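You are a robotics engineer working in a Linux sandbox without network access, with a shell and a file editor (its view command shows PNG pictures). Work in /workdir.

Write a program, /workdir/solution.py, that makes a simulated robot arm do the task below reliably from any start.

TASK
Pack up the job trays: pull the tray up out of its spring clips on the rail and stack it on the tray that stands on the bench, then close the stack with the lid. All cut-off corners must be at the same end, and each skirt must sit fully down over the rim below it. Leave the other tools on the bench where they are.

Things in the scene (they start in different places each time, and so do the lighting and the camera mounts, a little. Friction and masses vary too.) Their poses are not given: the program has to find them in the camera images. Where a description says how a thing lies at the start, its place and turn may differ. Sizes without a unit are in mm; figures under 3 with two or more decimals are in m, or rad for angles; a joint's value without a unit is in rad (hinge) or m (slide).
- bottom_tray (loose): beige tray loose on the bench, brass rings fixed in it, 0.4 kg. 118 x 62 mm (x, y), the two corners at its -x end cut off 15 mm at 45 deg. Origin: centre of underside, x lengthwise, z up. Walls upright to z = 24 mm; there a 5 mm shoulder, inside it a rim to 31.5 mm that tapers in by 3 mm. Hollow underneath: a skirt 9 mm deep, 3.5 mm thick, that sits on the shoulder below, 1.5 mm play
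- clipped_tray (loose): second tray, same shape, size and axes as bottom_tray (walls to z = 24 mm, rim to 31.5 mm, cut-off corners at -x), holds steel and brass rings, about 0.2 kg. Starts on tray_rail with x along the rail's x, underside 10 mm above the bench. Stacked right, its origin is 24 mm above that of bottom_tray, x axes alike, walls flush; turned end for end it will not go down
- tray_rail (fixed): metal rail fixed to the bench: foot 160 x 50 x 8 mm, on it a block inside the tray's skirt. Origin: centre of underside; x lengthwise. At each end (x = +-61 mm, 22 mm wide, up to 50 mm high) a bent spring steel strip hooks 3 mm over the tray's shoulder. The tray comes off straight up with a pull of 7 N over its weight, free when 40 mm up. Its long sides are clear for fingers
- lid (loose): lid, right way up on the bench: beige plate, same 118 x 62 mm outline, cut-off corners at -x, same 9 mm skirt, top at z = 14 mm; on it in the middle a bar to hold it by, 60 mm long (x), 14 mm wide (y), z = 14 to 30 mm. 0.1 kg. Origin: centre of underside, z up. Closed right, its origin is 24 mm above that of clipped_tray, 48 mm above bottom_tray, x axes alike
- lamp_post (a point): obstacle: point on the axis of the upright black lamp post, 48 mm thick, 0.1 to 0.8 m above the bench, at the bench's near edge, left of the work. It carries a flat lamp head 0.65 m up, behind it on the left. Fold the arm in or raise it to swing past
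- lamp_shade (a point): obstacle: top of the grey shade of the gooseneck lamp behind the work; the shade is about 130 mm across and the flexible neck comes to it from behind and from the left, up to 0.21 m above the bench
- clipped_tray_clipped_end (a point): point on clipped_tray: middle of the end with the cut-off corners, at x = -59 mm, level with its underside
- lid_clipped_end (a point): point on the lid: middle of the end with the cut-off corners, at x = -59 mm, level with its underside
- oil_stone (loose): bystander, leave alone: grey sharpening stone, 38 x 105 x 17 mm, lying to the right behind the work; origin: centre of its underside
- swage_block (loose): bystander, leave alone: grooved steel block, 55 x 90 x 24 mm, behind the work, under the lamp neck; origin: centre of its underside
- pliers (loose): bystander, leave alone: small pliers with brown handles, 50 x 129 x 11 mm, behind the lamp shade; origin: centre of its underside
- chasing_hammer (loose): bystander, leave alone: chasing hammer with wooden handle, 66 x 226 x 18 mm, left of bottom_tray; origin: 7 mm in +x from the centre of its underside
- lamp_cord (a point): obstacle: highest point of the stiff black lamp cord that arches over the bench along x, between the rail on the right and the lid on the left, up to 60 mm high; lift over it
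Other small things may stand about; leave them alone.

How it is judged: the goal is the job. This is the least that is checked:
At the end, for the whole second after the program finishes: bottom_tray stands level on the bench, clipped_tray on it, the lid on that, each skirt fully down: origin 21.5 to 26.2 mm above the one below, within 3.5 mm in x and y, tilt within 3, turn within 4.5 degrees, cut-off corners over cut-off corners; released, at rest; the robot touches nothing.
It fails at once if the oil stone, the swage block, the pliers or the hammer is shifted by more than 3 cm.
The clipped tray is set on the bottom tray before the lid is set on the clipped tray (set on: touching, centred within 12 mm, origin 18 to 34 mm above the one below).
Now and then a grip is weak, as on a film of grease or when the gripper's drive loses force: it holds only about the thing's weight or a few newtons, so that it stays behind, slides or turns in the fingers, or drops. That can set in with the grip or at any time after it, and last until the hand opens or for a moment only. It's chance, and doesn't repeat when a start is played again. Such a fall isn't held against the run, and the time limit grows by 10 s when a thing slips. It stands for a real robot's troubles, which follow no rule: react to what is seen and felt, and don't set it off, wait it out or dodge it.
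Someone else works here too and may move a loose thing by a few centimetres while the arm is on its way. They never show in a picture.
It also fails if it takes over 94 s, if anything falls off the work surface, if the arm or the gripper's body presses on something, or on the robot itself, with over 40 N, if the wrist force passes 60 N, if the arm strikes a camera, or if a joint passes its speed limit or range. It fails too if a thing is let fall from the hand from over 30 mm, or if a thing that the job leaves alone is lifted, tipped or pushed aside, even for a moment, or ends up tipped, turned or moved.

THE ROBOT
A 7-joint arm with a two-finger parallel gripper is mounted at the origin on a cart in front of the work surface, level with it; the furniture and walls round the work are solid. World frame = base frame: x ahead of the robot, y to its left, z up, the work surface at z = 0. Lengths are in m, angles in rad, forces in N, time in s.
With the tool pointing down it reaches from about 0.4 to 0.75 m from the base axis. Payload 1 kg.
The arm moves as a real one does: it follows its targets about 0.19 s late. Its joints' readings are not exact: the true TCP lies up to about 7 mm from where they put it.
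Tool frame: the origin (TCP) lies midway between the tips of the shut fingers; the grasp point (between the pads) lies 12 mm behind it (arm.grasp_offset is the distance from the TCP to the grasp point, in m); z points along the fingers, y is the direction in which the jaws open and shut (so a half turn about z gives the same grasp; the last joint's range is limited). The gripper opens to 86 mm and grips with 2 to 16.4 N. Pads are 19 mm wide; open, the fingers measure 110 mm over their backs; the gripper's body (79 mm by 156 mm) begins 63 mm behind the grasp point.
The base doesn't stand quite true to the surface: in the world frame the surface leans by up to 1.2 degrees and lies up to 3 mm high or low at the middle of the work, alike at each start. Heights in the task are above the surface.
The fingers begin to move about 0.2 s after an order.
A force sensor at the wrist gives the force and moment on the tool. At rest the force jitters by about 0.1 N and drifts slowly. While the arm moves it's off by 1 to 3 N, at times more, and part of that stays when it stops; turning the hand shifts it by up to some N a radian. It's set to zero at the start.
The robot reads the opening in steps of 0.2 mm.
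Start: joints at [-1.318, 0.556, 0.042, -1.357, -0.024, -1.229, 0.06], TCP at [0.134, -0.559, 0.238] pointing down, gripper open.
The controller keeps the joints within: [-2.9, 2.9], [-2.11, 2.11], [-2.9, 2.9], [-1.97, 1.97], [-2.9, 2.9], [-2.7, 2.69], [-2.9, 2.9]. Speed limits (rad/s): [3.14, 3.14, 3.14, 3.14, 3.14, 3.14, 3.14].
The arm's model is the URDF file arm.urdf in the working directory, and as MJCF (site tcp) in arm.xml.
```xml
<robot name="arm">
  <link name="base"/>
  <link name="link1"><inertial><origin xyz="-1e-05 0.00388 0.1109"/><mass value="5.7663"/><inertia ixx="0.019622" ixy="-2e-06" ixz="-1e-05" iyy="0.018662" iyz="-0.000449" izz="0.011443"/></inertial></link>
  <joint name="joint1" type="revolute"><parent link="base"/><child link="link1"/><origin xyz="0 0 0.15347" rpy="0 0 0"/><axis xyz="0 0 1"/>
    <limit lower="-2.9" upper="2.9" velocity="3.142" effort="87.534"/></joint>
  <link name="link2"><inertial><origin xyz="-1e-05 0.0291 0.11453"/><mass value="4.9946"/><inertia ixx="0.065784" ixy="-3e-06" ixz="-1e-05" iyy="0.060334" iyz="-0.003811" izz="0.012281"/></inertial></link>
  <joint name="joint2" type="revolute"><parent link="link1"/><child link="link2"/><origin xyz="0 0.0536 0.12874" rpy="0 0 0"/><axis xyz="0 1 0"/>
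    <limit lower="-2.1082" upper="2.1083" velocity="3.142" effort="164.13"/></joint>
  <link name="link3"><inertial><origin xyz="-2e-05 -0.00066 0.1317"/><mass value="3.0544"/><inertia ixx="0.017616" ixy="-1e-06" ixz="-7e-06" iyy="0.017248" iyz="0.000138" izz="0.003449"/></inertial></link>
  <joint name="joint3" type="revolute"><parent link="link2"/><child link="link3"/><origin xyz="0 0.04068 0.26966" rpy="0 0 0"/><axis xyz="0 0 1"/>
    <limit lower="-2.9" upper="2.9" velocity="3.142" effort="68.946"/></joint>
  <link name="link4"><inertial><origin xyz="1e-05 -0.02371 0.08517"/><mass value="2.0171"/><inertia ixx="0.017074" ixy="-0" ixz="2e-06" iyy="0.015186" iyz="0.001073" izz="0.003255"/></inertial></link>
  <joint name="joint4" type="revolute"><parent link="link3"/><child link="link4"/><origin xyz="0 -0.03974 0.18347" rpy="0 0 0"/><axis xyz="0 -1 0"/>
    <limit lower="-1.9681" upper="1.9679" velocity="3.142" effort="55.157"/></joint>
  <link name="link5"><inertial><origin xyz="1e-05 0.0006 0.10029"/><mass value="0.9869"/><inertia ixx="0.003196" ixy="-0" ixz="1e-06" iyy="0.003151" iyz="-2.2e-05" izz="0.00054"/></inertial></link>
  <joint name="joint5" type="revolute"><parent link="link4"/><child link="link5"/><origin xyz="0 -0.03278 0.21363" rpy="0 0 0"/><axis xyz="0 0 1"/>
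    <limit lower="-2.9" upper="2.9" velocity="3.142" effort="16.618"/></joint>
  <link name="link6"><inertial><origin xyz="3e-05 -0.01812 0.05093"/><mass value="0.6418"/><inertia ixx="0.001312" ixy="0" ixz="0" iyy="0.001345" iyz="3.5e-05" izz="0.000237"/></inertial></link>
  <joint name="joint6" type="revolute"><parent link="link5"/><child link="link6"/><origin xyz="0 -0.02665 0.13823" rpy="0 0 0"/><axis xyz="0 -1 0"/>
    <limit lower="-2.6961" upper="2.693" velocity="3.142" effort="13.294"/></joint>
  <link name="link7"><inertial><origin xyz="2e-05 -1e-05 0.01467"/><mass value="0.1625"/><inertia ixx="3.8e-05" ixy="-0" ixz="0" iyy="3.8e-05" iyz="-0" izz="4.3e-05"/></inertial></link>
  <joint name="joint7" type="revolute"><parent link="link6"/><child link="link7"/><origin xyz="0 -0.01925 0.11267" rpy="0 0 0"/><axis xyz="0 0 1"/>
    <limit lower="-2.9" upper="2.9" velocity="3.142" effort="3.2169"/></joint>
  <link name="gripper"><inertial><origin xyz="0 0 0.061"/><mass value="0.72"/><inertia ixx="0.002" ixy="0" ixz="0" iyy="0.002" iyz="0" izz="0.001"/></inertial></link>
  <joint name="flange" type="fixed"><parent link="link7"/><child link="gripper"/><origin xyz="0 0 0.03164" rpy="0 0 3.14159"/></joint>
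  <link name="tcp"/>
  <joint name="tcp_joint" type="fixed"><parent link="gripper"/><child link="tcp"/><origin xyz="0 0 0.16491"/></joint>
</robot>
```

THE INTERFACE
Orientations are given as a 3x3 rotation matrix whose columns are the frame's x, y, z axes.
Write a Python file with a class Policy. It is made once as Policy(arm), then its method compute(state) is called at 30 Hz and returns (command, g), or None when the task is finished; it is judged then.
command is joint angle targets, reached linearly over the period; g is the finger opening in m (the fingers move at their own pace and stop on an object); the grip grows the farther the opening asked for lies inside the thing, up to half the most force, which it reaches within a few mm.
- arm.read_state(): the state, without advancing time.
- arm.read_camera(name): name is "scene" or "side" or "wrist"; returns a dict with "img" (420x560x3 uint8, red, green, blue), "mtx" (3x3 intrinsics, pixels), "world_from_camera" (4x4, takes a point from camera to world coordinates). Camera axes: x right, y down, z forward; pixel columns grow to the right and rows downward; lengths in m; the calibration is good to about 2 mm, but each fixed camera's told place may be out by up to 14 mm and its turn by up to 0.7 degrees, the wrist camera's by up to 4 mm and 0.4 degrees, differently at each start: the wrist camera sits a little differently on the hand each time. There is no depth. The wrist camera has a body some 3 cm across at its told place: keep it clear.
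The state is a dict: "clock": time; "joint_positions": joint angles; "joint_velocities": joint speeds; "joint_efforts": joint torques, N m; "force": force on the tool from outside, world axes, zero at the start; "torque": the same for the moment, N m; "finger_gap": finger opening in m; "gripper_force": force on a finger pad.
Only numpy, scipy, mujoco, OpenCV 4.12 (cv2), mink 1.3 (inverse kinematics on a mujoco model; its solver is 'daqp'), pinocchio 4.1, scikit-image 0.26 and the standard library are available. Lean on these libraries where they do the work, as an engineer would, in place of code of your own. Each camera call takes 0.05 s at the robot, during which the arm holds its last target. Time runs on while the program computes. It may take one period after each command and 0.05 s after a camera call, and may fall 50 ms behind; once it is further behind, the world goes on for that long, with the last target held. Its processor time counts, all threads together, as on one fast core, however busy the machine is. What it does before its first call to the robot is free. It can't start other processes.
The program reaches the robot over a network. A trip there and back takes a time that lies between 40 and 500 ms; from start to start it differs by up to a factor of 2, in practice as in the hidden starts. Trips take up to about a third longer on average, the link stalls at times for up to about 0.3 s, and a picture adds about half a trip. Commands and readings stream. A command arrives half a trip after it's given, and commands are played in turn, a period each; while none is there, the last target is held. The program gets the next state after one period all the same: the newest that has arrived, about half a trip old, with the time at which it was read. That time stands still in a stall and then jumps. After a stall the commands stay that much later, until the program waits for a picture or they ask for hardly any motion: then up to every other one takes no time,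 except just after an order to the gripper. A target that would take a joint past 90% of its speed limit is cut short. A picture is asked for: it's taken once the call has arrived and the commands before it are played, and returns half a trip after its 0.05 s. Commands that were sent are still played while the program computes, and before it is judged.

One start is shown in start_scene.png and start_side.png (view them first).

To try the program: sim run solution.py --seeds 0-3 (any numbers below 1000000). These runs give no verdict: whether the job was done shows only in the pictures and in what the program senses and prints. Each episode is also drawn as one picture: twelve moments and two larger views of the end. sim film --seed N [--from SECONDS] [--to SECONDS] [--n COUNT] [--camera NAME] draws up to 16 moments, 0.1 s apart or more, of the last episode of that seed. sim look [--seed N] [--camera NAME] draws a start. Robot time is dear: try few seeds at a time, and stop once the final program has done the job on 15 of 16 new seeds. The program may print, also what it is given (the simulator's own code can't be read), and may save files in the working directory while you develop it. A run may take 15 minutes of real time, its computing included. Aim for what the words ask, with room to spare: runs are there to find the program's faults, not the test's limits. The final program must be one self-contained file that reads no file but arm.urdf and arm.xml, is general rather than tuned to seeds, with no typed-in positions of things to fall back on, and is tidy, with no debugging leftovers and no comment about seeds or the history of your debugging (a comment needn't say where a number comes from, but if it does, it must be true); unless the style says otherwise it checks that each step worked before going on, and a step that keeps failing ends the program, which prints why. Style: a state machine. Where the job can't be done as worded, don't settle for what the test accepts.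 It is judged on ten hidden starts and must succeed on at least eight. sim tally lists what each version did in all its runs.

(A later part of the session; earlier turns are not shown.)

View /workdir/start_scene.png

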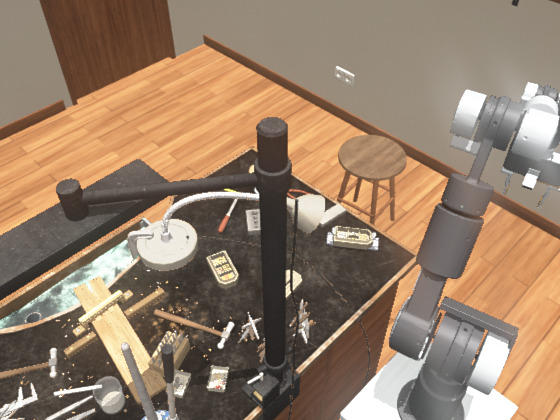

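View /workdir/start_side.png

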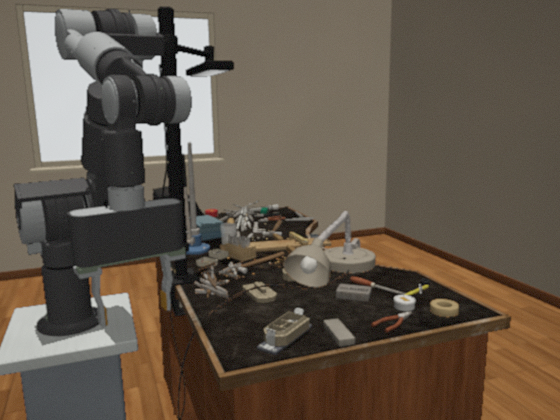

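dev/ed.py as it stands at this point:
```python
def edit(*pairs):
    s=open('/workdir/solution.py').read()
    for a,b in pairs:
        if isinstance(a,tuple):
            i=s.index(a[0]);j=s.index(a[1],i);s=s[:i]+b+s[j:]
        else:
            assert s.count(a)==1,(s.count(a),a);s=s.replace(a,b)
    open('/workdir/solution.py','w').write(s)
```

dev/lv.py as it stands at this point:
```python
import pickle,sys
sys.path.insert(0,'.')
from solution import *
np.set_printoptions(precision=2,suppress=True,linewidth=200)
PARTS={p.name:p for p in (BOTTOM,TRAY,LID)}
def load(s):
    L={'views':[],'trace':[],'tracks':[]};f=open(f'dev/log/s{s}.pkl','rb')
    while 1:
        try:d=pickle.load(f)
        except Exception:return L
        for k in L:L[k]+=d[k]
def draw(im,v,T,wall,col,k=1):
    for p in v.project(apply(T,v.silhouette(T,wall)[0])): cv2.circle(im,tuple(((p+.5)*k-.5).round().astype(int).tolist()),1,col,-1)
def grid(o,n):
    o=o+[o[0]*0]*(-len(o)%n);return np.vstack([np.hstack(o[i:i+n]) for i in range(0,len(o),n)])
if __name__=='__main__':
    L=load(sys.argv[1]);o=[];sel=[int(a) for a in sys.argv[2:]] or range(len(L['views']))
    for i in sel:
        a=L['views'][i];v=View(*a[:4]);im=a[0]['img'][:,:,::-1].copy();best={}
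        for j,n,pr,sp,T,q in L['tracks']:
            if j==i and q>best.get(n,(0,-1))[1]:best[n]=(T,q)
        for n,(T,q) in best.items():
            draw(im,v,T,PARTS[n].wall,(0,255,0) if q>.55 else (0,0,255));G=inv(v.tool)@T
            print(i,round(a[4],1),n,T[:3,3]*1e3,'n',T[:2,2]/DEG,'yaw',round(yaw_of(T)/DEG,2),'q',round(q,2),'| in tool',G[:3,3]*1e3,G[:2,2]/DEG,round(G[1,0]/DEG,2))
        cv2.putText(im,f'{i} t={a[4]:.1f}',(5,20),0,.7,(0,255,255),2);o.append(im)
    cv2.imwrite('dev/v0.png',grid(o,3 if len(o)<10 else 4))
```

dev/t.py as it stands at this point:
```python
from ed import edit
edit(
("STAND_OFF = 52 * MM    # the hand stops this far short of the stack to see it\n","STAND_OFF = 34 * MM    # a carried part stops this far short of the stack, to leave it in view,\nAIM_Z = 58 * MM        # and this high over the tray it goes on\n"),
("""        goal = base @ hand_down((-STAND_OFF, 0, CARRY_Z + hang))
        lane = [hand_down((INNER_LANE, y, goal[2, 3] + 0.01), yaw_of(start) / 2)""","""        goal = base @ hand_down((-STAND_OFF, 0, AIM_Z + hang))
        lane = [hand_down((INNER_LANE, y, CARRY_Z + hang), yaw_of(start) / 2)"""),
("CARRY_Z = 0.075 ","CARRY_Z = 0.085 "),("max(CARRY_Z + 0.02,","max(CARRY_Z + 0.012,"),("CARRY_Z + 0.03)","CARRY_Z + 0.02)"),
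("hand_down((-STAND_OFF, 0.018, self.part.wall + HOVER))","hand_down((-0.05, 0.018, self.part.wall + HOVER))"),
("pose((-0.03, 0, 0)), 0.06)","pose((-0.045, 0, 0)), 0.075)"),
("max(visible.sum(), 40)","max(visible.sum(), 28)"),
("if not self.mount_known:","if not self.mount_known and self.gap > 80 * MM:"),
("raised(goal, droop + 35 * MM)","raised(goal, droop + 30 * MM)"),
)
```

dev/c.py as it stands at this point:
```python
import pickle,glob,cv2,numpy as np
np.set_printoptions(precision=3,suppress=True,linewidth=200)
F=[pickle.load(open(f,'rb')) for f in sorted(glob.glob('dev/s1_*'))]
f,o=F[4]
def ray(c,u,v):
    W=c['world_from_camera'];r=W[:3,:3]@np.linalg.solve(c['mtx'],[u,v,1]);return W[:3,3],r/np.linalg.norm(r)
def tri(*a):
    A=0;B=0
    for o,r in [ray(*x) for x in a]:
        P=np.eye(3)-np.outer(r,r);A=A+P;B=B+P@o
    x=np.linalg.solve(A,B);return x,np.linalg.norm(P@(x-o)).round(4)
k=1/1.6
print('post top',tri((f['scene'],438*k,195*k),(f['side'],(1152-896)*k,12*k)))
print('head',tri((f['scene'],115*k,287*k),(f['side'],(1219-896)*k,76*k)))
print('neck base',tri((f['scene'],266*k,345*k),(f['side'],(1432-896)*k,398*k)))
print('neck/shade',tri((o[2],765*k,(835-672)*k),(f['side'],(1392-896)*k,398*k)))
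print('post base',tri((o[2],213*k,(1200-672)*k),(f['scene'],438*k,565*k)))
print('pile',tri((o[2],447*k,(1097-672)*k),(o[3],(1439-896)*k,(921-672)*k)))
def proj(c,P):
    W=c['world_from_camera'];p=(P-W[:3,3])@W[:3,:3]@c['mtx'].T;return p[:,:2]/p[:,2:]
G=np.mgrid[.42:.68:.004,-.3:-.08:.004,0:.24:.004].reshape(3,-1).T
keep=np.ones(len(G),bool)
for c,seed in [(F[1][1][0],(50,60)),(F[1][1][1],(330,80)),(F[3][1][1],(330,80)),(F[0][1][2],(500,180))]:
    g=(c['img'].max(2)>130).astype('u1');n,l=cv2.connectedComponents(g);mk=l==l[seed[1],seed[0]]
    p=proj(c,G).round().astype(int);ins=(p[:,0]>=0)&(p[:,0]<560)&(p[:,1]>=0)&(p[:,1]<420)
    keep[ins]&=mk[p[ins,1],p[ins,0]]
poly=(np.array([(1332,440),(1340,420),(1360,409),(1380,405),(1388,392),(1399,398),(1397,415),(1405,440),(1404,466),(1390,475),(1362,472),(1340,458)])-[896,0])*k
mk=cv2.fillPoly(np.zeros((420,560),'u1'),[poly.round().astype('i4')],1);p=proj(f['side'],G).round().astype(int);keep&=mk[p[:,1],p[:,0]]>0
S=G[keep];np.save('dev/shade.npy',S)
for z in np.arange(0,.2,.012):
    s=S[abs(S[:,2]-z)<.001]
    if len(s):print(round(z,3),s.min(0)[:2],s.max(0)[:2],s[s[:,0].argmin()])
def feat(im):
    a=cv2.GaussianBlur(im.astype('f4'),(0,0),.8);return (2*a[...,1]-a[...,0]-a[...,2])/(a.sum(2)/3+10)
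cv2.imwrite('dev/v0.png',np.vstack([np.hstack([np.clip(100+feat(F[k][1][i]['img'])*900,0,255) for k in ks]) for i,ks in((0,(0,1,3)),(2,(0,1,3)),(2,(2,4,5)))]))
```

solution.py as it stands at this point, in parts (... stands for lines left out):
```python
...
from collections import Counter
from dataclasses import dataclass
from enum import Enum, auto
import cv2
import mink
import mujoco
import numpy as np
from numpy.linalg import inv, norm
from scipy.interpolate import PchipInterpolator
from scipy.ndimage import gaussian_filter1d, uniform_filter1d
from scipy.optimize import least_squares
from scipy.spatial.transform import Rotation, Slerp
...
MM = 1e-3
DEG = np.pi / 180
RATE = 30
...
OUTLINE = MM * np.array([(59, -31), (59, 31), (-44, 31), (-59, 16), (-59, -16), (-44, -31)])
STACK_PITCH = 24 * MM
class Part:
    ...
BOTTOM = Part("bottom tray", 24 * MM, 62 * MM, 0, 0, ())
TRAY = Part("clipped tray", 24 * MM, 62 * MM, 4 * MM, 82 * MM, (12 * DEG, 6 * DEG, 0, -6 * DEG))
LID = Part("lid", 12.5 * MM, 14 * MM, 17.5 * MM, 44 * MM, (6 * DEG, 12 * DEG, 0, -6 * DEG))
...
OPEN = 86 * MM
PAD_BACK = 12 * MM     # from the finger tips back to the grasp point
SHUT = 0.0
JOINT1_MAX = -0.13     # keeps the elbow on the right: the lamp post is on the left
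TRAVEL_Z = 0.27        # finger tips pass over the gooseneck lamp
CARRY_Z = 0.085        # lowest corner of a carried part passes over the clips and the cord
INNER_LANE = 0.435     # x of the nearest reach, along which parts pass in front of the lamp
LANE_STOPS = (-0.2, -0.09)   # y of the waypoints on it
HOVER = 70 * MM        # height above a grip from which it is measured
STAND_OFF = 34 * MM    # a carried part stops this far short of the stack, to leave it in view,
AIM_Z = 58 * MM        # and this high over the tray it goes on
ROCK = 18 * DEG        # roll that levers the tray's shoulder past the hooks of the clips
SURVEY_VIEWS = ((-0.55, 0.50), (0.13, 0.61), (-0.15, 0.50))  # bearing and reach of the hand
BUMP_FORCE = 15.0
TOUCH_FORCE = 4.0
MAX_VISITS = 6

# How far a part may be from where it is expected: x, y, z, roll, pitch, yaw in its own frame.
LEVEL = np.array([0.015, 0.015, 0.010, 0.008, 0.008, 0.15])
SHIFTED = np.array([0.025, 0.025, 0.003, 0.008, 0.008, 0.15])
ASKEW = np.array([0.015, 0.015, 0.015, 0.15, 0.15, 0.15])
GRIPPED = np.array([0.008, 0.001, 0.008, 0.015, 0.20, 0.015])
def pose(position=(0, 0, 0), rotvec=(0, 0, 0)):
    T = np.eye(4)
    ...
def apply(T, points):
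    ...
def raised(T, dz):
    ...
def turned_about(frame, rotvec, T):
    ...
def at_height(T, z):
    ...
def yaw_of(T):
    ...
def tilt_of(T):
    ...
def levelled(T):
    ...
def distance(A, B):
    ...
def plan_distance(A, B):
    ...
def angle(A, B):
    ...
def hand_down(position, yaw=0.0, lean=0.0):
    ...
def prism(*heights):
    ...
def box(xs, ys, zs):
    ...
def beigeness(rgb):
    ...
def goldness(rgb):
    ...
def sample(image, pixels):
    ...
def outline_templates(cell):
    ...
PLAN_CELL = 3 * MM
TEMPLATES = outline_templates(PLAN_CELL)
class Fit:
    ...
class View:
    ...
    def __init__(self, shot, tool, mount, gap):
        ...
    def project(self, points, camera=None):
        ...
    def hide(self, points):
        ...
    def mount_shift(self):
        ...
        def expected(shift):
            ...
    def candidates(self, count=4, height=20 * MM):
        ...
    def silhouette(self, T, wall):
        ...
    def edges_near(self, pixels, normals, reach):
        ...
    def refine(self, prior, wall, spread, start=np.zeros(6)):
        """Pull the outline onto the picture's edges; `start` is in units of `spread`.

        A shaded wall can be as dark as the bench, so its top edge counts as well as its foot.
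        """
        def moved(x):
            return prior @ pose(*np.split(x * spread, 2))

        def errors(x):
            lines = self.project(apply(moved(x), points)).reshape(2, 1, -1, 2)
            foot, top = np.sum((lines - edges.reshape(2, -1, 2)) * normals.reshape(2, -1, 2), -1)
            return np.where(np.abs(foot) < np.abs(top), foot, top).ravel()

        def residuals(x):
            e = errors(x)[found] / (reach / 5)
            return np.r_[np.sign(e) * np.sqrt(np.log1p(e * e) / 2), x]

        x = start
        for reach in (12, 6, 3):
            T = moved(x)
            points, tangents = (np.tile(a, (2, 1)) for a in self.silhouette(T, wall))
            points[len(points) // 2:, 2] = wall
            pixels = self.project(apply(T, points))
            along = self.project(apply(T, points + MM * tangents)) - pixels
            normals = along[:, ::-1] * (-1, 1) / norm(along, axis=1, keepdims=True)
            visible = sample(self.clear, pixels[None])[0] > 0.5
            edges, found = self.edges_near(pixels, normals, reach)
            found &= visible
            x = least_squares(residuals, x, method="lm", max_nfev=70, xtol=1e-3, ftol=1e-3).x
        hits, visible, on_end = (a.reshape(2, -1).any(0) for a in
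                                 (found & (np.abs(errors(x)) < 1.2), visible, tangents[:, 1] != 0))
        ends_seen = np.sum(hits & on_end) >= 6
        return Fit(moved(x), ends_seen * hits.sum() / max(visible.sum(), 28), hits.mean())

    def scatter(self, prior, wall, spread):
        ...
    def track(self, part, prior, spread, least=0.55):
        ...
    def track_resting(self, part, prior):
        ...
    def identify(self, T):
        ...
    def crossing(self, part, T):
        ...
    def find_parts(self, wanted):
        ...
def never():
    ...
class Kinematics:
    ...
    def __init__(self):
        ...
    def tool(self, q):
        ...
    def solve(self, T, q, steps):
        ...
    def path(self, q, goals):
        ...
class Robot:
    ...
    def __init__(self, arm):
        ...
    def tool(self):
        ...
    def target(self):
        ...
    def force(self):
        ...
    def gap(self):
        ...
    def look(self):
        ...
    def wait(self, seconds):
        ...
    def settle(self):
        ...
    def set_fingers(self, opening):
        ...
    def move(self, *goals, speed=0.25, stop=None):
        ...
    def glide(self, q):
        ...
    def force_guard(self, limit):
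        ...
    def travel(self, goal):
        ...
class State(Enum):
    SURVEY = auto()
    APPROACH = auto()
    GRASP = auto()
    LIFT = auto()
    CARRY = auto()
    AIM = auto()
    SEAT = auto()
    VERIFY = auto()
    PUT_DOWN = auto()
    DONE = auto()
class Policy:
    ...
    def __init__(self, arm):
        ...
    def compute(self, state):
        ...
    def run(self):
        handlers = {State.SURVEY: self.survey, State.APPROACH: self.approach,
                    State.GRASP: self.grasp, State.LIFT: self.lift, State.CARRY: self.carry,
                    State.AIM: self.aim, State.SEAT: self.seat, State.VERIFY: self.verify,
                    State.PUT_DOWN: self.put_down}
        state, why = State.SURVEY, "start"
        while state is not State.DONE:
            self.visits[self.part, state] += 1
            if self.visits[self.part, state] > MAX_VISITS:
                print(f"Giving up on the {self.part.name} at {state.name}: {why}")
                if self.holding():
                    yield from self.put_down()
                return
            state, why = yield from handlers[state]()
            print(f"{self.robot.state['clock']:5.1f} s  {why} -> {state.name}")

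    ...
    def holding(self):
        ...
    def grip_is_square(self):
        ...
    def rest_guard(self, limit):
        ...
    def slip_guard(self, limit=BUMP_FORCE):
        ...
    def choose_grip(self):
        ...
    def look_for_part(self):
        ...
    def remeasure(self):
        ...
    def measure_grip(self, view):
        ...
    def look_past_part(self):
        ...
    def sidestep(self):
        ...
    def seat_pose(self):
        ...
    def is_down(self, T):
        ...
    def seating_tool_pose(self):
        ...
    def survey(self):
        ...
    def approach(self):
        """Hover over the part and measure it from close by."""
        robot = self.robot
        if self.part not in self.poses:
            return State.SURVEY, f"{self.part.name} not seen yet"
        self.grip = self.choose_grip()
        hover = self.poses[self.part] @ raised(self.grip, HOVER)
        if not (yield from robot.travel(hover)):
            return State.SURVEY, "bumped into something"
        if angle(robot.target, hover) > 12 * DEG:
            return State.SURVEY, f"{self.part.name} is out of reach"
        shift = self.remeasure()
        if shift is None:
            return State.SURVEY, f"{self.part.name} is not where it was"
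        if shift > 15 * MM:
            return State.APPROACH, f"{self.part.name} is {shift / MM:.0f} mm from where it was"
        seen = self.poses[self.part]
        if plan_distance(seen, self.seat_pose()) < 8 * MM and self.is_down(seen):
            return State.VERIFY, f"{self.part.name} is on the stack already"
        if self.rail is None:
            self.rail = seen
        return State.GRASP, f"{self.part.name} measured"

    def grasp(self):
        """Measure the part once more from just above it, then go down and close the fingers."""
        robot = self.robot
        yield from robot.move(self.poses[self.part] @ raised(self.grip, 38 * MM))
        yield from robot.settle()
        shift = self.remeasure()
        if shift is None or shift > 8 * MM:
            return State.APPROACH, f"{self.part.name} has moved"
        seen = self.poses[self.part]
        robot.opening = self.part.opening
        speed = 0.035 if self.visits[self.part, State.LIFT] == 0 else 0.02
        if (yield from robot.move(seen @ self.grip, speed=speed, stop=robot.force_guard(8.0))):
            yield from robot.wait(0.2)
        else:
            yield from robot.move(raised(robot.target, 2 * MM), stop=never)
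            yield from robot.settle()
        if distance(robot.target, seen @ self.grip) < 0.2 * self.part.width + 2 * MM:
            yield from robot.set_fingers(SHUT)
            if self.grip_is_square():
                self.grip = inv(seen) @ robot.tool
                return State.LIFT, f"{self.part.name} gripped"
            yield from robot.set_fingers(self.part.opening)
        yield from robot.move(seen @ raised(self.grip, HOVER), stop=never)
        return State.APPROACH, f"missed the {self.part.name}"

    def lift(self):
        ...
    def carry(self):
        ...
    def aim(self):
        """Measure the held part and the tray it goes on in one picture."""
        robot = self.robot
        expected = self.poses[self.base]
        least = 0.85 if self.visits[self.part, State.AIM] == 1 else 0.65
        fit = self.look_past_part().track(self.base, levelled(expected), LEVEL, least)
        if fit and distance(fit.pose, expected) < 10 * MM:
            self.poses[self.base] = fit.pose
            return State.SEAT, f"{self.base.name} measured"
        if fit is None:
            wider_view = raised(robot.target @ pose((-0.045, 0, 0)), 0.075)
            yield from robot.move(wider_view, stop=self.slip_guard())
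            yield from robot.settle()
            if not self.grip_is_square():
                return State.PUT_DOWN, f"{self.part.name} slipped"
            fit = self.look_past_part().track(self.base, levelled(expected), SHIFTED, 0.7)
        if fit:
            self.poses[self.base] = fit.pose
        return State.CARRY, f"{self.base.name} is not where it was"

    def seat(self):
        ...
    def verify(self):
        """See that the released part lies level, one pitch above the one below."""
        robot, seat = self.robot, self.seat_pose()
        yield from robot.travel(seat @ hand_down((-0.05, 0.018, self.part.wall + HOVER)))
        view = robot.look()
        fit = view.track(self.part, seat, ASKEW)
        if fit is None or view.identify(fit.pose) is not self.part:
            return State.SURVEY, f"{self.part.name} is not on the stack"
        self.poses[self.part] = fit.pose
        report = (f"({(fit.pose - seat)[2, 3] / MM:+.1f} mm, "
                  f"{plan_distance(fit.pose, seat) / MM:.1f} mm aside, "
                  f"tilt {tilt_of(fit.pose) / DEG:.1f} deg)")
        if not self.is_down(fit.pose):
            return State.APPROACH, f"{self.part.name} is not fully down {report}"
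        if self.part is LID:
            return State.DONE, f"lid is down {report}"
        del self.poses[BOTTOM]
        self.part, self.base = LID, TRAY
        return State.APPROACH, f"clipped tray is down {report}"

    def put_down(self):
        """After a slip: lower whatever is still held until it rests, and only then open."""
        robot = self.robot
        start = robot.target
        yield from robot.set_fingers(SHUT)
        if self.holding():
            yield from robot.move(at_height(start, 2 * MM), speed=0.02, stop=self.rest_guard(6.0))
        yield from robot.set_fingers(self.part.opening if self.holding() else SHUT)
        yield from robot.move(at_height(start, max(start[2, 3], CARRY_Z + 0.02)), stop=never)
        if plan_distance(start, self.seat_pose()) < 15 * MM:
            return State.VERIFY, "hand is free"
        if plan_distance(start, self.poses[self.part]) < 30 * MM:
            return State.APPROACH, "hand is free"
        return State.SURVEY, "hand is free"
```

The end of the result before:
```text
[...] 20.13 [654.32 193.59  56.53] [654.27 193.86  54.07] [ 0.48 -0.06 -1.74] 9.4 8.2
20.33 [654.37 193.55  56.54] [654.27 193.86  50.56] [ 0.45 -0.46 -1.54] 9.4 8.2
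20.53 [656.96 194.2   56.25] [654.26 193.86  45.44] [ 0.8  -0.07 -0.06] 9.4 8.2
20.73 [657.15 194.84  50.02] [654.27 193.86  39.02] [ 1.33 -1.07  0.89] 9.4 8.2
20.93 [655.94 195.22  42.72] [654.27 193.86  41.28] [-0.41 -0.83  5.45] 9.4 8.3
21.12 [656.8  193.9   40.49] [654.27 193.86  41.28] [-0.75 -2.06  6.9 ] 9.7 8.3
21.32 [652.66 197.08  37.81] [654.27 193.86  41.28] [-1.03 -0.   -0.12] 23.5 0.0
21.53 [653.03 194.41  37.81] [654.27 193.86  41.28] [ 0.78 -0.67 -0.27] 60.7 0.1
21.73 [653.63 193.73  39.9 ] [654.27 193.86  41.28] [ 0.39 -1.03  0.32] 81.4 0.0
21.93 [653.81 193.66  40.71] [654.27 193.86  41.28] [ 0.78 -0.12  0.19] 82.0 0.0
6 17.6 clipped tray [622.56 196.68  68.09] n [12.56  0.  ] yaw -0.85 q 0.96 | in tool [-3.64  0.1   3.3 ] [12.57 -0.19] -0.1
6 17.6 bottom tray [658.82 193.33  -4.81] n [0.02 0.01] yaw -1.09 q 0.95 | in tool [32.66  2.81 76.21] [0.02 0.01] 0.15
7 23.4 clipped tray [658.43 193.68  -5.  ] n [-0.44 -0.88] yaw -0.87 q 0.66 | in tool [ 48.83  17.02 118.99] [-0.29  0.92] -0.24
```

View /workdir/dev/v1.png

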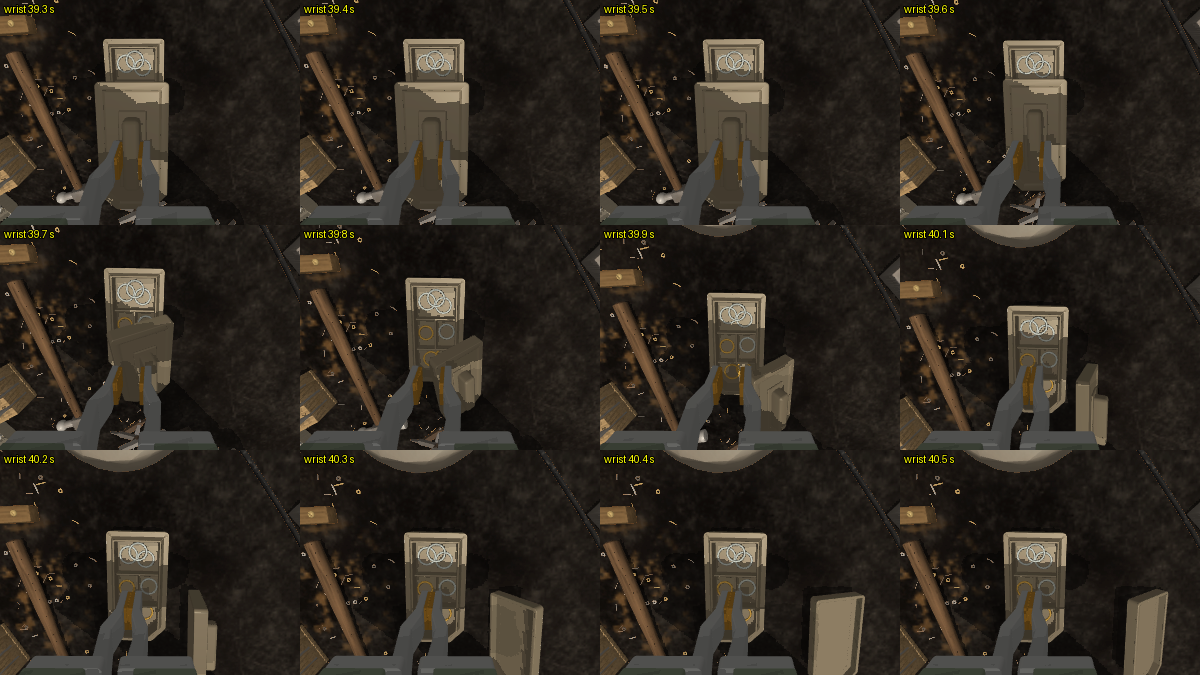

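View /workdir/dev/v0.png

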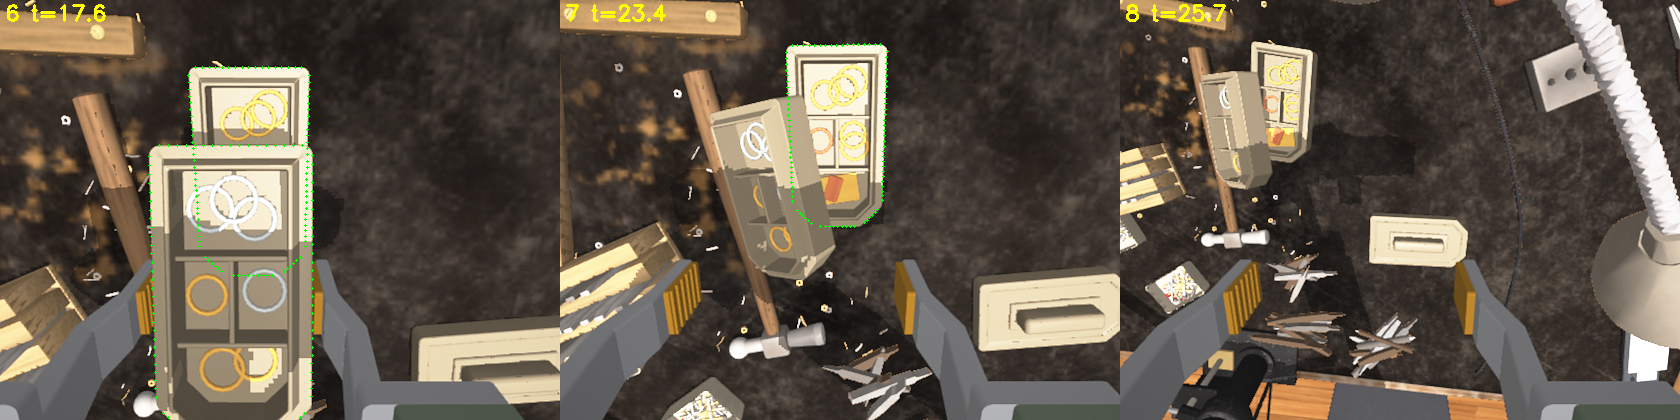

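```bash
cd /workdir; cat > dev/t.py <<'E'
from ed import edit
edit(
("STAND_OFF = 34","STAND_OFF = 52"),("AIM_Z = 58","AIM_Z = 66"),
("pose((-0.045, 0, 0)), 0.075)","pose((-0.03, 0, 0)), 0.07)"),
("max(visible.sum(), 28)","max(visible.sum(), 36)"),
("        yield from robot.travel(seat @ hand_down((-0.05, 0.018, self.part.wall + HOVER)))","        camera_over_middle = hand_down((-0.05, 0.018, self.part.wall + HOVER), lean=10 * DEG)\n        yield from robot.travel(seat @ camera_over_middle)"),
("""        if self.holding():
            yield from robot.move(at_height(start, 2 * MM), speed=0.02, stop=self.rest_guard(6.0))
        yield from robot.set_fingers(self.part.opening if self.holding() else SHUT)
""","""        if self.holding():
            yield from robot.move(at_height(start, 2 * MM), speed=0.02, stop=self.rest_guard(6.0))
            yield from robot.set_fingers(min(robot.gap + 16 * MM, OPEN))
"""),
("""        self.grip = self.choose_grip()
""","""        if abs(self.poses[self.part][2, 1]) > np.sin(MAX_ROLL):
            return State.SURVEY, f"{self.part.name} is tipped too far to be gripped"
        self.grip = self.choose_grip()
"""),
("""        seen = self.poses[self.part]
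        if plan_distance(seen, self.seat_pose())""","""        seen = self.poses[self.part]
        if angle(seen @ self.grip, hover) > 10 * DEG:
            return State.APPROACH, f"{self.part.name} is turned from how it was"
        if plan_distance(seen, self.seat_pose())"""),
("SURVEY_VIEWS =","MAX_ROLL = 25 * DEG    # rolled further than this, the gripper's body comes close to the bench\nSURVEY_VIEWS ="),
)
E
python3 dev/t.py; python3 dev/mc.py 1 | tr -d "'" > dev/mc.txt; for k in v camS camN " N" " S" elbow fore; do echo -n "$k: "; grep -o "$k: -\?[0-9]* [A-Za-z]*" dev/mc.txt | sed 's/.*: //' | sort -n | head -3 | xargs; done; grep -E "camN: -?[12]?[0-9] " dev/mc.txt
cat > dev/nk.py <<'E'
import sys,glob;sys.path.insert(0,'dev')
from lv import *
N=np.array([(.63,-.131,.178),(.70,-.07,.205),(.78,.02,.2),(.84,.1,.15),(.86,.13,.08)]);f=pickle.load(open(glob.glob('dev/s1_4*')[0],'rb'))[0];o=[]
for c in (load(13)['views'][2][0],f['scene'],f['side']):
    v=View(c,c['world_from_camera']@pose((0,0,1)),pose((0,0,-1)),0);im=c['img'][:,:,::-1].copy();cv2.polylines(im,[v.project(N).astype('i4'),v.project(np.array([(.312,.215,0),(.312,.215,.3 if not o else .8)])).astype('i4')],0,(0,0,255));o.append(im)
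cv2.imwrite('dev/v0.png',np.hstack(o))
E
python3 dev/nk.py; sed -n '28,80p;440,900p' solution.py; awk 'length>100' solution.py; python3 -m pyflakes solution.py
```

View /workdir/dev/v0.png

```text
v: -24 CARRc -24 CARRc -23 APPRc
camS: 22 GRASc 25 GRASc 37 GRASc
camN: 4 SEATc 25 SEATl 32 SEATl
 N: 7 VERIl 22 VERIl 31 VERIl
 S: 15 GRASl 21 GRASl 22 CARRc
elbow: 19 APPRl 19 APPRl 19 CARRc
fore: 5 APPRl 6 APPRl 7 APPRl
{v: -22 APPRl, camS: 50 CARRc, camN: 25 SEATl, N: 34 VERIl, elbow: 19 VERIl, fore: 74 APPRl, S: 29 CARRc} [ 0.41 -0.24  0.04] [ 0.68  0.08 -0.1 ] [0.48 0.03 1.25] DONE 36
{v: -22 APPRl, camS: 48 CARRc, camN: 4 SEATc, N: 7 VERIl, elbow: 19 APPRl, fore: 87 APPRl, S: 22 CARRc} [ 0.4  -0.31  0.1 ] [ 0.7   0.05 -0.11] [0.46 0.02 1.14] DONE 37
cv2.setNumThreads(1)

MM = 1e-3
DEG = np.pi / 180
RATE = 30

# ---------------------------------------------------------------- the parts

OUTLINE = MM * np.array([(59, -31), (59, 31), (-44, 31), (-59, 16), (-59, -16), (-44, -31)])
STACK_PITCH = 24 * MM


@dataclass(frozen=True)
class Part:
    name: str
    wall: float      # height of the upright outer wall
    width: float     # width between the pads when gripped
    tip_z: float     # height of the finger tips in the part when gripped
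    opening: float   # finger opening just before gripping and after letting go
    leans: tuple     # leans of the hand about the jaw axis, best first


# Leaning back at the rail keeps the wrist camera clear of the lamp shade.
BOTTOM = Part("bottom tray", 24 * MM, 62 * MM, 0, 0, ())
TRAY = Part("clipped tray", 24 * MM, 62 * MM, 4 * MM, 82 * MM, (12 * DEG, 6 * DEG, 0, -6 * DEG))
LID = Part("lid", 12.5 * MM, 14 * MM, 17.5 * MM, 44 * MM, (6 * DEG, 12 * DEG, 0, -6 * DEG))

# ---------------------------------------------------------------- the robot

OPEN = 86 * MM
PAD_BACK = 12 * MM     # from the finger tips back to the grasp point
SHUT = 0.0
JOINT1_MAX = -0.13     # keeps the elbow on the right: the lamp post is on the left
TRAVEL_Z = 0.27        # finger tips pass over the gooseneck lamp
CARRY_Z = 0.085        # lowest corner of a carried part passes over the clips and the cord
INNER_LANE = 0.435     # x of the nearest reach, along which parts pass in front of the lamp
LANE_STOPS = (-0.2, -0.09)   # y of the waypoints on it
HOVER = 70 * MM        # height above a grip from which it is measured
STAND_OFF = 52 * MM    # a carried part stops this far short of the stack, to leave it in view,
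AIM_Z = 66 * MM        # and this high over the tray it goes on
ROCK = 18 * DEG        # roll that levers the tray's shoulder past the hooks of the clips
MAX_ROLL = 25 * DEG    # rolled further than this, the gripper's body comes close to the bench
SURVEY_VIEWS = ((-0.55, 0.50), (0.13, 0.61), (-0.15, 0.50))  # bearing and reach of the hand
BUMP_FORCE = 15.0
TOUCH_FORCE = 4.0
MAX_VISITS = 6

# How far a part may be from where it is expected: x, y, z, roll, pitch, yaw in its own frame.
LEVEL = np.array([0.015, 0.015, 0.010, 0.008, 0.008, 0.15])
SHIFTED = np.array([0.025, 0.025, 0.003, 0.008, 0.008, 0.15])
ASKEW = np.array([0.015, 0.015, 0.015, 0.15, 0.15, 0.15])
GRIPPED = np.array([0.008, 0.001, 0.008, 0.015, 0.20, 0.015])

            for s in np.arange(1, count + 1) / count:
                T = pose((1 - s) * start[:3, 3] + s * goal[:3, 3], turn(s).as_rotvec())
                path.append(self.solve(T, path[-1], 8 if s == 1 else 3))
                swing = np.abs(path[-1] - path[-2]).max()
                covered.append(covered[-1] + max(length / count, 0.14 * swing))
            start = goal
        return np.array(path), np.array(covered)


class Robot:
    """Motion and sensing. The generators yield one (joint targets, opening) per period."""

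    def __init__(self, arm):
        self.arm = arm
        self.kinematics = Kinematics()
        self.state = arm.read_state()
        self.q = np.array(self.state["joint_positions"], float)
        self.opening = OPEN
        self.told_mount = inv(self.tool) @ arm.read_camera("wrist")["world_from_camera"]
        self.mount = self.told_mount
        self.mount_known = False

    @property
    def tool(self):
        return self.kinematics.tool(self.state["joint_positions"])

    @property
    def target(self):
        return self.kinematics.tool(self.q)

    @property
    def force(self):
        return np.array(self.state["force"])

    @property
    def gap(self):
        return self.state["finger_gap"]

    def look(self):
        shot = self.arm.read_camera("wrist")
        tool = shot["world_from_camera"] @ inv(self.told_mount)
        if not self.mount_known and self.gap > 80 * MM:
            shift = View(shot, tool, self.mount, self.gap).mount_shift()
            if shift is not None and norm(shift) < 8 * MM:
                self.mount, self.mount_known = pose(shift) @ self.mount, True
        return View(shot, tool, self.mount, self.gap)

    def wait(self, seconds):
        for _ in range(round(seconds * RATE)):
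            yield self.q, self.opening

    def settle(self):
        """Wait until the arm has caught up with its target."""
        yield from self.wait(0.35)
        for _ in range(RATE):
            behind = np.abs(self.state["joint_positions"] - self.q).max()
            if behind < 0.004 and np.abs(self.state["joint_velocities"]).max() < 0.02:
                return
            yield self.q, self.opening

    def set_fingers(self, opening):
        """Order an opening and wait until the fingers stand still."""
        self.opening = opening
        yield from self.wait(0.45)
        for _ in range(12):
            gap, clock = self.gap, self.state["clock"]
            yield from self.wait(0.15)
            if abs(self.gap - gap) < 0.3 * MM and self.state["clock"] > clock + 0.08:
                return

    def move(self, *goals, speed=0.25, stop=None):
        """Move through the goals at this mean speed. Returns False if `stop()` cut it short.

        Without a `stop`, the move is cut short by a bump.
        """
        stop = stop or self.force_guard(BUMP_FORCE)
        path, covered = self.kinematics.path(self.q, goals)
        curve = PchipInterpolator(covered / covered[-1], path)
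        duration = max(covered[-1] / speed, 2.2 * np.sqrt(covered[-1]), 0.15)
        for _ in range(2):
            t = np.linspace(0, 1, int(duration * RATE) + 2)
            commands = curve(t ** 3 * (10 - 15 * t + 6 * t * t))
            duration *= max(1, np.abs(np.diff(commands, axis=0)).max() * RATE / 2.2)
        for self.q in commands[1:]:
            yield self.q, self.opening
            if stop():
                # The target runs ahead of the arm: take it back, but never downwards.
                reached = commands[norm(commands - self.state["joint_positions"], axis=1).argmin()]
                if self.kinematics.tool(reached)[2, 3] > self.target[2, 3] - MM:
                    yield from self.glide(reached)
                return False
        return True

    def glide(self, q):
        """Go straight to nearby joint positions."""
        count = int(np.abs(q - self.q).max() * RATE / 1.0) + 2
        for self.q in np.linspace(self.q, q, count)[1:]:
            yield self.q, self.opening

    def force_guard(self, limit):
        """A test for whether the wrist force has changed by `limit` since now."""
        base = self.force
        return lambda: norm(self.force - base) > limit

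    def travel(self, goal):
        """Take the empty hand to `goal`, over the lamp unless it is close by, and open it."""
        start = self.target
        over = []
        if plan_distance(goal, start) > 0.07:
            over = [at_height(T, TRAVEL_Z) for T in (start, goal) if T[2, 3] < TRAVEL_Z - 0.04]
        for T in (*over, goal):
            if T is goal:
                self.opening = OPEN
            if not (yield from self.move(T, speed=0.3)):
                return False
        yield from self.settle()
        return True


# ---------------------------------------------------------------- the state machine

class State(Enum):
    SURVEY = auto()
    APPROACH = auto()
    GRASP = auto()
    LIFT = auto()
    CARRY = auto()
    AIM = auto()
    SEAT = auto()
    VERIFY = auto()
    PUT_DOWN = auto()
    DONE = auto()


class Policy:
    """Each state is a generator of commands that returns the next state and the reason."""

    def __init__(self, arm):
        self.robot = Robot(arm)
        self.part, self.base = TRAY, BOTTOM   # what is being moved, and what it goes on
        self.poses = {}                       # last seen pose of each part
        self.grip = None                      # tool pose in the frame of the part being moved
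        self.rail = None                      # where the clipped tray was first measured
        self.from_right = None                # survey picture that looks across the cord
        self.visits = Counter()
        self.commands = self.run()

    def compute(self, state):
        self.robot.state = state
        return next(self.commands, None)

    def run(self):
        handlers = {State.SURVEY: self.survey, State.APPROACH: self.approach,
                    State.GRASP: self.grasp, State.LIFT: self.lift, State.CARRY: self.carry,
                    State.AIM: self.aim, State.SEAT: self.seat, State.VERIFY: self.verify,
                    State.PUT_DOWN: self.put_down}
        state, why = State.SURVEY, "start"
        while state is not State.DONE:
            self.visits[self.part, state] += 1
            if self.visits[self.part, state] > MAX_VISITS:
                print(f"Giving up on the {self.part.name} at {state.name}: {why}")
                if self.holding():
                    yield from self.put_down()
                return
            state, why = yield from handlers[state]()
            print(f"{self.robot.state['clock']:5.1f} s  {why} -> {state.name}")

    # ---- helpers

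    def holding(self):
        return self.robot.opening == SHUT and self.robot.gap > 4 * MM

    def grip_is_square(self):
        return abs(self.robot.gap - self.part.width) < 4 * MM

    def rest_guard(self, limit):
        """A test for whether the held part has come to rest on something, or is gone."""
        base = self.robot.force[2]
        return lambda: self.robot.force[2] - base > limit or not self.holding()

    def slip_guard(self, limit=BUMP_FORCE):
        """A test for whether the held part has slipped or run into something."""
        bumped = self.robot.force_guard(limit)
        return lambda: bumped() or not self.grip_is_square()

    def choose_grip(self):
        """The first of the part's grips that the arm can reach, else the nearest miss."""
        kinematics, misses = self.robot.kinematics, []
        for lean in self.part.leans:
            grip = hand_down((0, 0, self.part.tip_z + PAD_BACK), 0, lean) @ pose((0, 0, PAD_BACK))
            goal = self.poses[self.part] @ grip
            miss = angle(goal, kinematics.tool(kinematics.solve(goal, self.robot.q, 30)))
            if miss < (3 if self.part is LID else 1) * DEG:
                return grip
            misses.append((miss, grip))
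        return min(misses, key=lambda m: m[0])[1]

    def look_for_part(self):
        """A picture without the other parts, on which a dropped one may have come to lie."""
        view = self.robot.look()
        for other, T in self.poses.items():
            if other is not self.part:
                view.hide(apply(T, prism(-T[2, 3], other.wall)))
        return view

    def remeasure(self):
        """Refit the part to be picked up. Returns how far it was from its last pose, or None."""
        expected = self.poses[self.part]
        fit = self.look_for_part().track_resting(self.part, expected)
        if fit is None:
            return None
        self.poses[self.part] = fit.pose
        return distance(fit.pose, expected)

    def measure_grip(self, view):
        """Refit the part in the hand. False if not seen."""
        grasp_point = view.tool @ pose((0, 0, -PAD_BACK))
        fits = []
        for swing in DEG * np.array([0, 25, -25, 50, -50]):
            prior = turned_about(grasp_point, (0, swing, 0), view.tool @ inv(self.grip))
            fit = view.track(self.part, prior, GRIPPED)
            if fit:
                fits.append(fit)
                if fit.quality > 0.8:
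                    break
        if fits:
            self.grip = inv(max(fits, key=lambda f: f.quality).pose) @ view.tool
        return bool(fits)

    def look_past_part(self):
        """A picture without the held part, whose place in the hand is measured on the way."""
        view = self.robot.look()
        self.measure_grip(view)
        view.hide(apply(view.tool @ inv(self.grip), prism(0, self.part.wall) * (1.04, 1.08, 1)))
        return view

    def sidestep(self):
        """How far left to draw the lid before lifting it, if the cord arches over it."""
        cord = self.from_right.crossing(LID, self.poses[LID]) if self.part is LID else None
        if cord is None:
            return 0.0
        lid, stack = (apply(self.poses[part], prism(0) * 1.05)[:, :2] / MM for part in (LID, TRAY))
        for aside in np.arange(cord[1] / MM - lid[:, 1].min(), 0, -5):
            if cv2.intersectConvexConvex(np.float32(lid + (0, aside)), np.float32(stack))[0] == 0:
                return aside * MM
        return 0.0

    def seat_pose(self):
        return raised(levelled(self.poses[self.base]), STACK_PITCH)

    def is_down(self, T):
        return abs((T - self.seat_pose())[2, 3]) < 2.8 * MM and tilt_of(T) < 3 * DEG

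    def seating_tool_pose(self):
        """A part that has swung far in the fingers is left to swing back as it touches down."""
        lean = np.arcsin(self.grip[0, 2])
        excess = lean - np.clip(lean, -3 * DEG, 18 * DEG)
        grasp_point = pose(apply(self.grip, (0, 0, -PAD_BACK)))
        return self.seat_pose() @ turned_about(grasp_point, (0, excess, 0), self.grip)

    # ---- states

    def survey(self):
        """Look over the bench from above: for all the parts at first, later for a lost one."""
        robot = self.robot
        if self.base not in self.poses:
            self.poses.clear()
        wanted = {self.part} if self.poses else {BOTTOM, TRAY, LID}
        spots = [hand_down((reach * np.cos(bearing), reach * np.sin(bearing), TRAVEL_Z), bearing)
                 for bearing, reach in SURVEY_VIEWS]
        if self.poses:
            spots.sort(key=lambda spot: distance(spot, robot.target))
        found = {}
        for spot in spots:
            yield from robot.travel(spot)
            view = self.look_for_part()
            self.from_right = self.from_right or view
            for part, fit in view.find_parts(wanted):
                if part not in found or fit.cover > found[part].cover:
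                    found[part] = fit
            if all(part in found and found[part].cover > 0.8 for part in wanted):
                break
        self.poses.update({part: fit.pose for part, fit in found.items()})
        missing = [part.name for part in (self.part, self.base) if part in wanted - set(found)]
        if missing:
            return State.SURVEY, "cannot find the " + " or the ".join(missing)
        return State.APPROACH, f"{self.part.name} found"

    def approach(self):
        """Hover over the part and measure it from close by."""
        robot = self.robot
        if self.part not in self.poses:
            return State.SURVEY, f"{self.part.name} not seen yet"
        if abs(self.poses[self.part][2, 1]) > np.sin(MAX_ROLL):
            return State.SURVEY, f"{self.part.name} is tipped too far to be gripped"
        self.grip = self.choose_grip()
        hover = self.poses[self.part] @ raised(self.grip, HOVER)
        if not (yield from robot.travel(hover)):
            return State.SURVEY, "bumped into something"
        if angle(robot.target, hover) > 12 * DEG:
            return State.SURVEY, f"{self.part.name} is out of reach"
        shift = self.remeasure()
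        if shift is None:
            return State.SURVEY, f"{self.part.name} is not where it was"
        if shift > 15 * MM:
            return State.APPROACH, f"{self.part.name} is {shift / MM:.0f} mm from where it was"
        seen = self.poses[self.part]
        if angle(seen @ self.grip, hover) > 10 * DEG:
            return State.APPROACH, f"{self.part.name} is turned from how it was"
        if plan_distance(seen, self.seat_pose()) < 8 * MM and self.is_down(seen):
            return State.VERIFY, f"{self.part.name} is on the stack already"
        if self.rail is None:
            self.rail = seen
        return State.GRASP, f"{self.part.name} measured"

    def grasp(self):
        """Measure the part once more from just above it, then go down and close the fingers."""
        robot = self.robot
        yield from robot.move(self.poses[self.part] @ raised(self.grip, 38 * MM))
        yield from robot.settle()
        shift = self.remeasure()
        if shift is None or shift > 8 * MM:
            return State.APPROACH, f"{self.part.name} has moved"
        seen = self.poses[self.part]
        robot.opening = self.part.opening
        speed = 0.035 if self.visits[self.part, State.LIFT] == 0 else 0.02
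        if (yield from robot.move(seen @ self.grip, speed=speed, stop=robot.force_guard(8.0))):
            yield from robot.wait(0.2)
        else:
            yield from robot.move(raised(robot.target, 2 * MM), stop=never)
            yield from robot.settle()
        if distance(robot.target, seen @ self.grip) < 0.2 * self.part.width + 2 * MM:
            yield from robot.set_fingers(SHUT)
            if self.grip_is_square():
                self.grip = inv(seen) @ robot.tool
                return State.LIFT, f"{self.part.name} gripped"
            yield from robot.set_fingers(self.part.opening)
        yield from robot.move(seen @ raised(self.grip, HOVER), stop=never)
        return State.APPROACH, f"missed the {self.part.name}"

    def lift(self):
        """Pull the part up, then measure how it sits in the hand.

        The clips hold about as much as the pads' friction can pull. So the tray is first
        rocked over one long edge, which spreads both clips while the rail bears the load.
        """
        robot = self.robot
        seen, slipped = self.poses[self.part], self.slip_guard()
        start, steps = robot.target, []
        if self.part is TRAY and plan_distance(seen, self.rail) < 15 * MM:
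            edge = seen @ pose(MM * np.array([0, -26, 6]))
            roll = ROCK - np.arcsin(seen[2, 1])
            half, start = (turned_about(edge, (a, 0, 0), start) for a in (roll / 2, roll))
            steps += [((half, start), 0.035), ((raised(start, 45 * MM),), 0.03)]
        else:
            aside = self.sidestep()
            if aside:
                steps += [((raised(start, 6 * MM), pose((0, aside, 8 * MM)) @ start), 0.03)]
                start, seen = (pose((0, aside, 0)) @ T for T in (start, seen))
            steps += [((raised(start, 30 * MM),), 0.04)]
        top = max(CARRY_Z + 0.012, start[2, 3] + 0.055)
        steps += [((at_height(levelled(seen) @ self.grip, top),), 0.07)]
        for goals, speed in steps:
            if not (yield from robot.move(*goals, speed=speed, stop=slipped)):
                return State.PUT_DOWN, f"{self.part.name} slipped or stuck"
        yield from robot.wait(0.15)
        if not self.grip_is_square():
            return State.PUT_DOWN, f"{self.part.name} slipped"
        if not self.measure_grip(robot.look()):
            return State.PUT_DOWN, f"{self.part.name} not seen in the hand"
        return State.CARRY, f"{self.part.name} lifted"

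    def carry(self):
        """Take the part low down and in front of the lamp shade to just short of the stack."""
        robot = self.robot
        start, base = robot.target, levelled(self.poses[self.base])
        hang = apply(inv(self.grip), prism(0))[:, 2].max()
        goal = base @ hand_down((-STAND_OFF, 0, AIM_Z + hang))
        lane = [hand_down((INNER_LANE, y, CARRY_Z + hang), yaw_of(start) / 2)
                for y in LANE_STOPS if start[1, 3] < y - 0.01]
        arrived = yield from robot.move(*lane, goal, speed=0.2, stop=self.slip_guard())
        yield from robot.settle()
        if not self.grip_is_square():
            return State.PUT_DOWN, f"{self.part.name} slipped"
        if not arrived:
            yield from robot.move(raised(robot.target, 30 * MM), stop=never)
            return State.CARRY, "bumped into something"
        return State.AIM, f"{self.part.name} at the stack"

    def aim(self):
        """Measure the held part and the tray it goes on in one picture."""
        robot = self.robot
        expected = self.poses[self.base]
        least = 0.85 if self.visits[self.part, State.AIM] == 1 else 0.65
        fit = self.look_past_part().track(self.base, levelled(expected), LEVEL, least)
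        if fit and distance(fit.pose, expected) < 10 * MM:
            self.poses[self.base] = fit.pose
            return State.SEAT, f"{self.base.name} measured"
        if fit is None:
            wider_view = raised(robot.target @ pose((-0.03, 0, 0)), 0.07)
            yield from robot.move(wider_view, stop=self.slip_guard())
            yield from robot.settle()
            if not self.grip_is_square():
                return State.PUT_DOWN, f"{self.part.name} slipped"
            fit = self.look_past_part().track(self.base, levelled(expected), SHIFTED, 0.7)
        if fit:
            self.poses[self.base] = fit.pose
        return State.CARRY, f"{self.base.name} is not where it was"

    def seat(self):
        """Lower the skirt over the rim until the shoulder bears the part, and let go."""
        robot = self.robot
        goal = self.seating_tool_pose()
        droop = self.seat_pose()[2, 3] - apply(goal @ inv(self.grip), prism(0))[:, 2].min()
        arrived = yield from robot.move(raised(goal, droop + 30 * MM), raised(goal, droop + 14 * MM),
                                        speed=0.09, stop=self.slip_guard())
        yield from robot.settle()
        if not self.grip_is_square():
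            return State.PUT_DOWN, f"{self.part.name} slipped"
        if not arrived:
            yield from robot.move(raised(robot.target, 20 * MM), stop=never)
            return State.CARRY, "bumped into something"
        resting = self.rest_guard(TOUCH_FORCE)
        if (yield from robot.move(raised(goal, 2 * MM), speed=0.016, stop=resting)):
            yield from robot.move(raised(goal, -6 * MM), speed=0.006, stop=resting)
        yield from robot.settle()
        height = robot.tool[2, 3] - goal[2, 3]
        if height > 3 * MM and self.visits[self.part, State.SEAT] % 2 and self.holding():
            yield from robot.move(raised(robot.target, 35 * MM), speed=0.03, stop=never)
            return State.CARRY, f"{self.part.name} stopped {height / MM:.1f} mm high"
        yield from robot.set_fingers(self.part.opening)
        yield from robot.move(raised(robot.target, 45 * MM), stop=never)
        return State.VERIFY, f"{self.part.name} released {height / MM:+.1f} mm from its seat"

    def verify(self):
        """See that the released part lies level, one pitch above the one below."""
        robot, seat = self.robot, self.seat_pose()
        camera_over_middle = hand_down((-0.05, 0.018, self.part.wall + HOVER), lean=10 * DEG)
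        yield from robot.travel(seat @ camera_over_middle)
        view = robot.look()
        fit = view.track(self.part, seat, ASKEW)
        if fit is None or view.identify(fit.pose) is not self.part:
            return State.SURVEY, f"{self.part.name} is not on the stack"
        self.poses[self.part] = fit.pose
        report = (f"({(fit.pose - seat)[2, 3] / MM:+.1f} mm, "
                  f"{plan_distance(fit.pose, seat) / MM:.1f} mm aside, "
                  f"tilt {tilt_of(fit.pose) / DEG:.1f} deg)")
        if not self.is_down(fit.pose):
            return State.APPROACH, f"{self.part.name} is not fully down {report}"
        if self.part is LID:
            return State.DONE, f"lid is down {report}"
        del self.poses[BOTTOM]
        self.part, self.base = LID, TRAY
        return State.APPROACH, f"clipped tray is down {report}"

    def put_down(self):
        """After a slip: lower whatever is still held until it rests, and only then open."""
        robot = self.robot
        start = robot.target
        yield from robot.set_fingers(SHUT)
        if self.holding():
            yield pose((*grid[row, col, :2], 0), (0, 0, list(TEMPLATES)[scores[:, row, col].argmax()]))
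        arrived = yield from robot.move(raised(goal, droop + 30 * MM), raised(goal, droop + 14 * MM),
```

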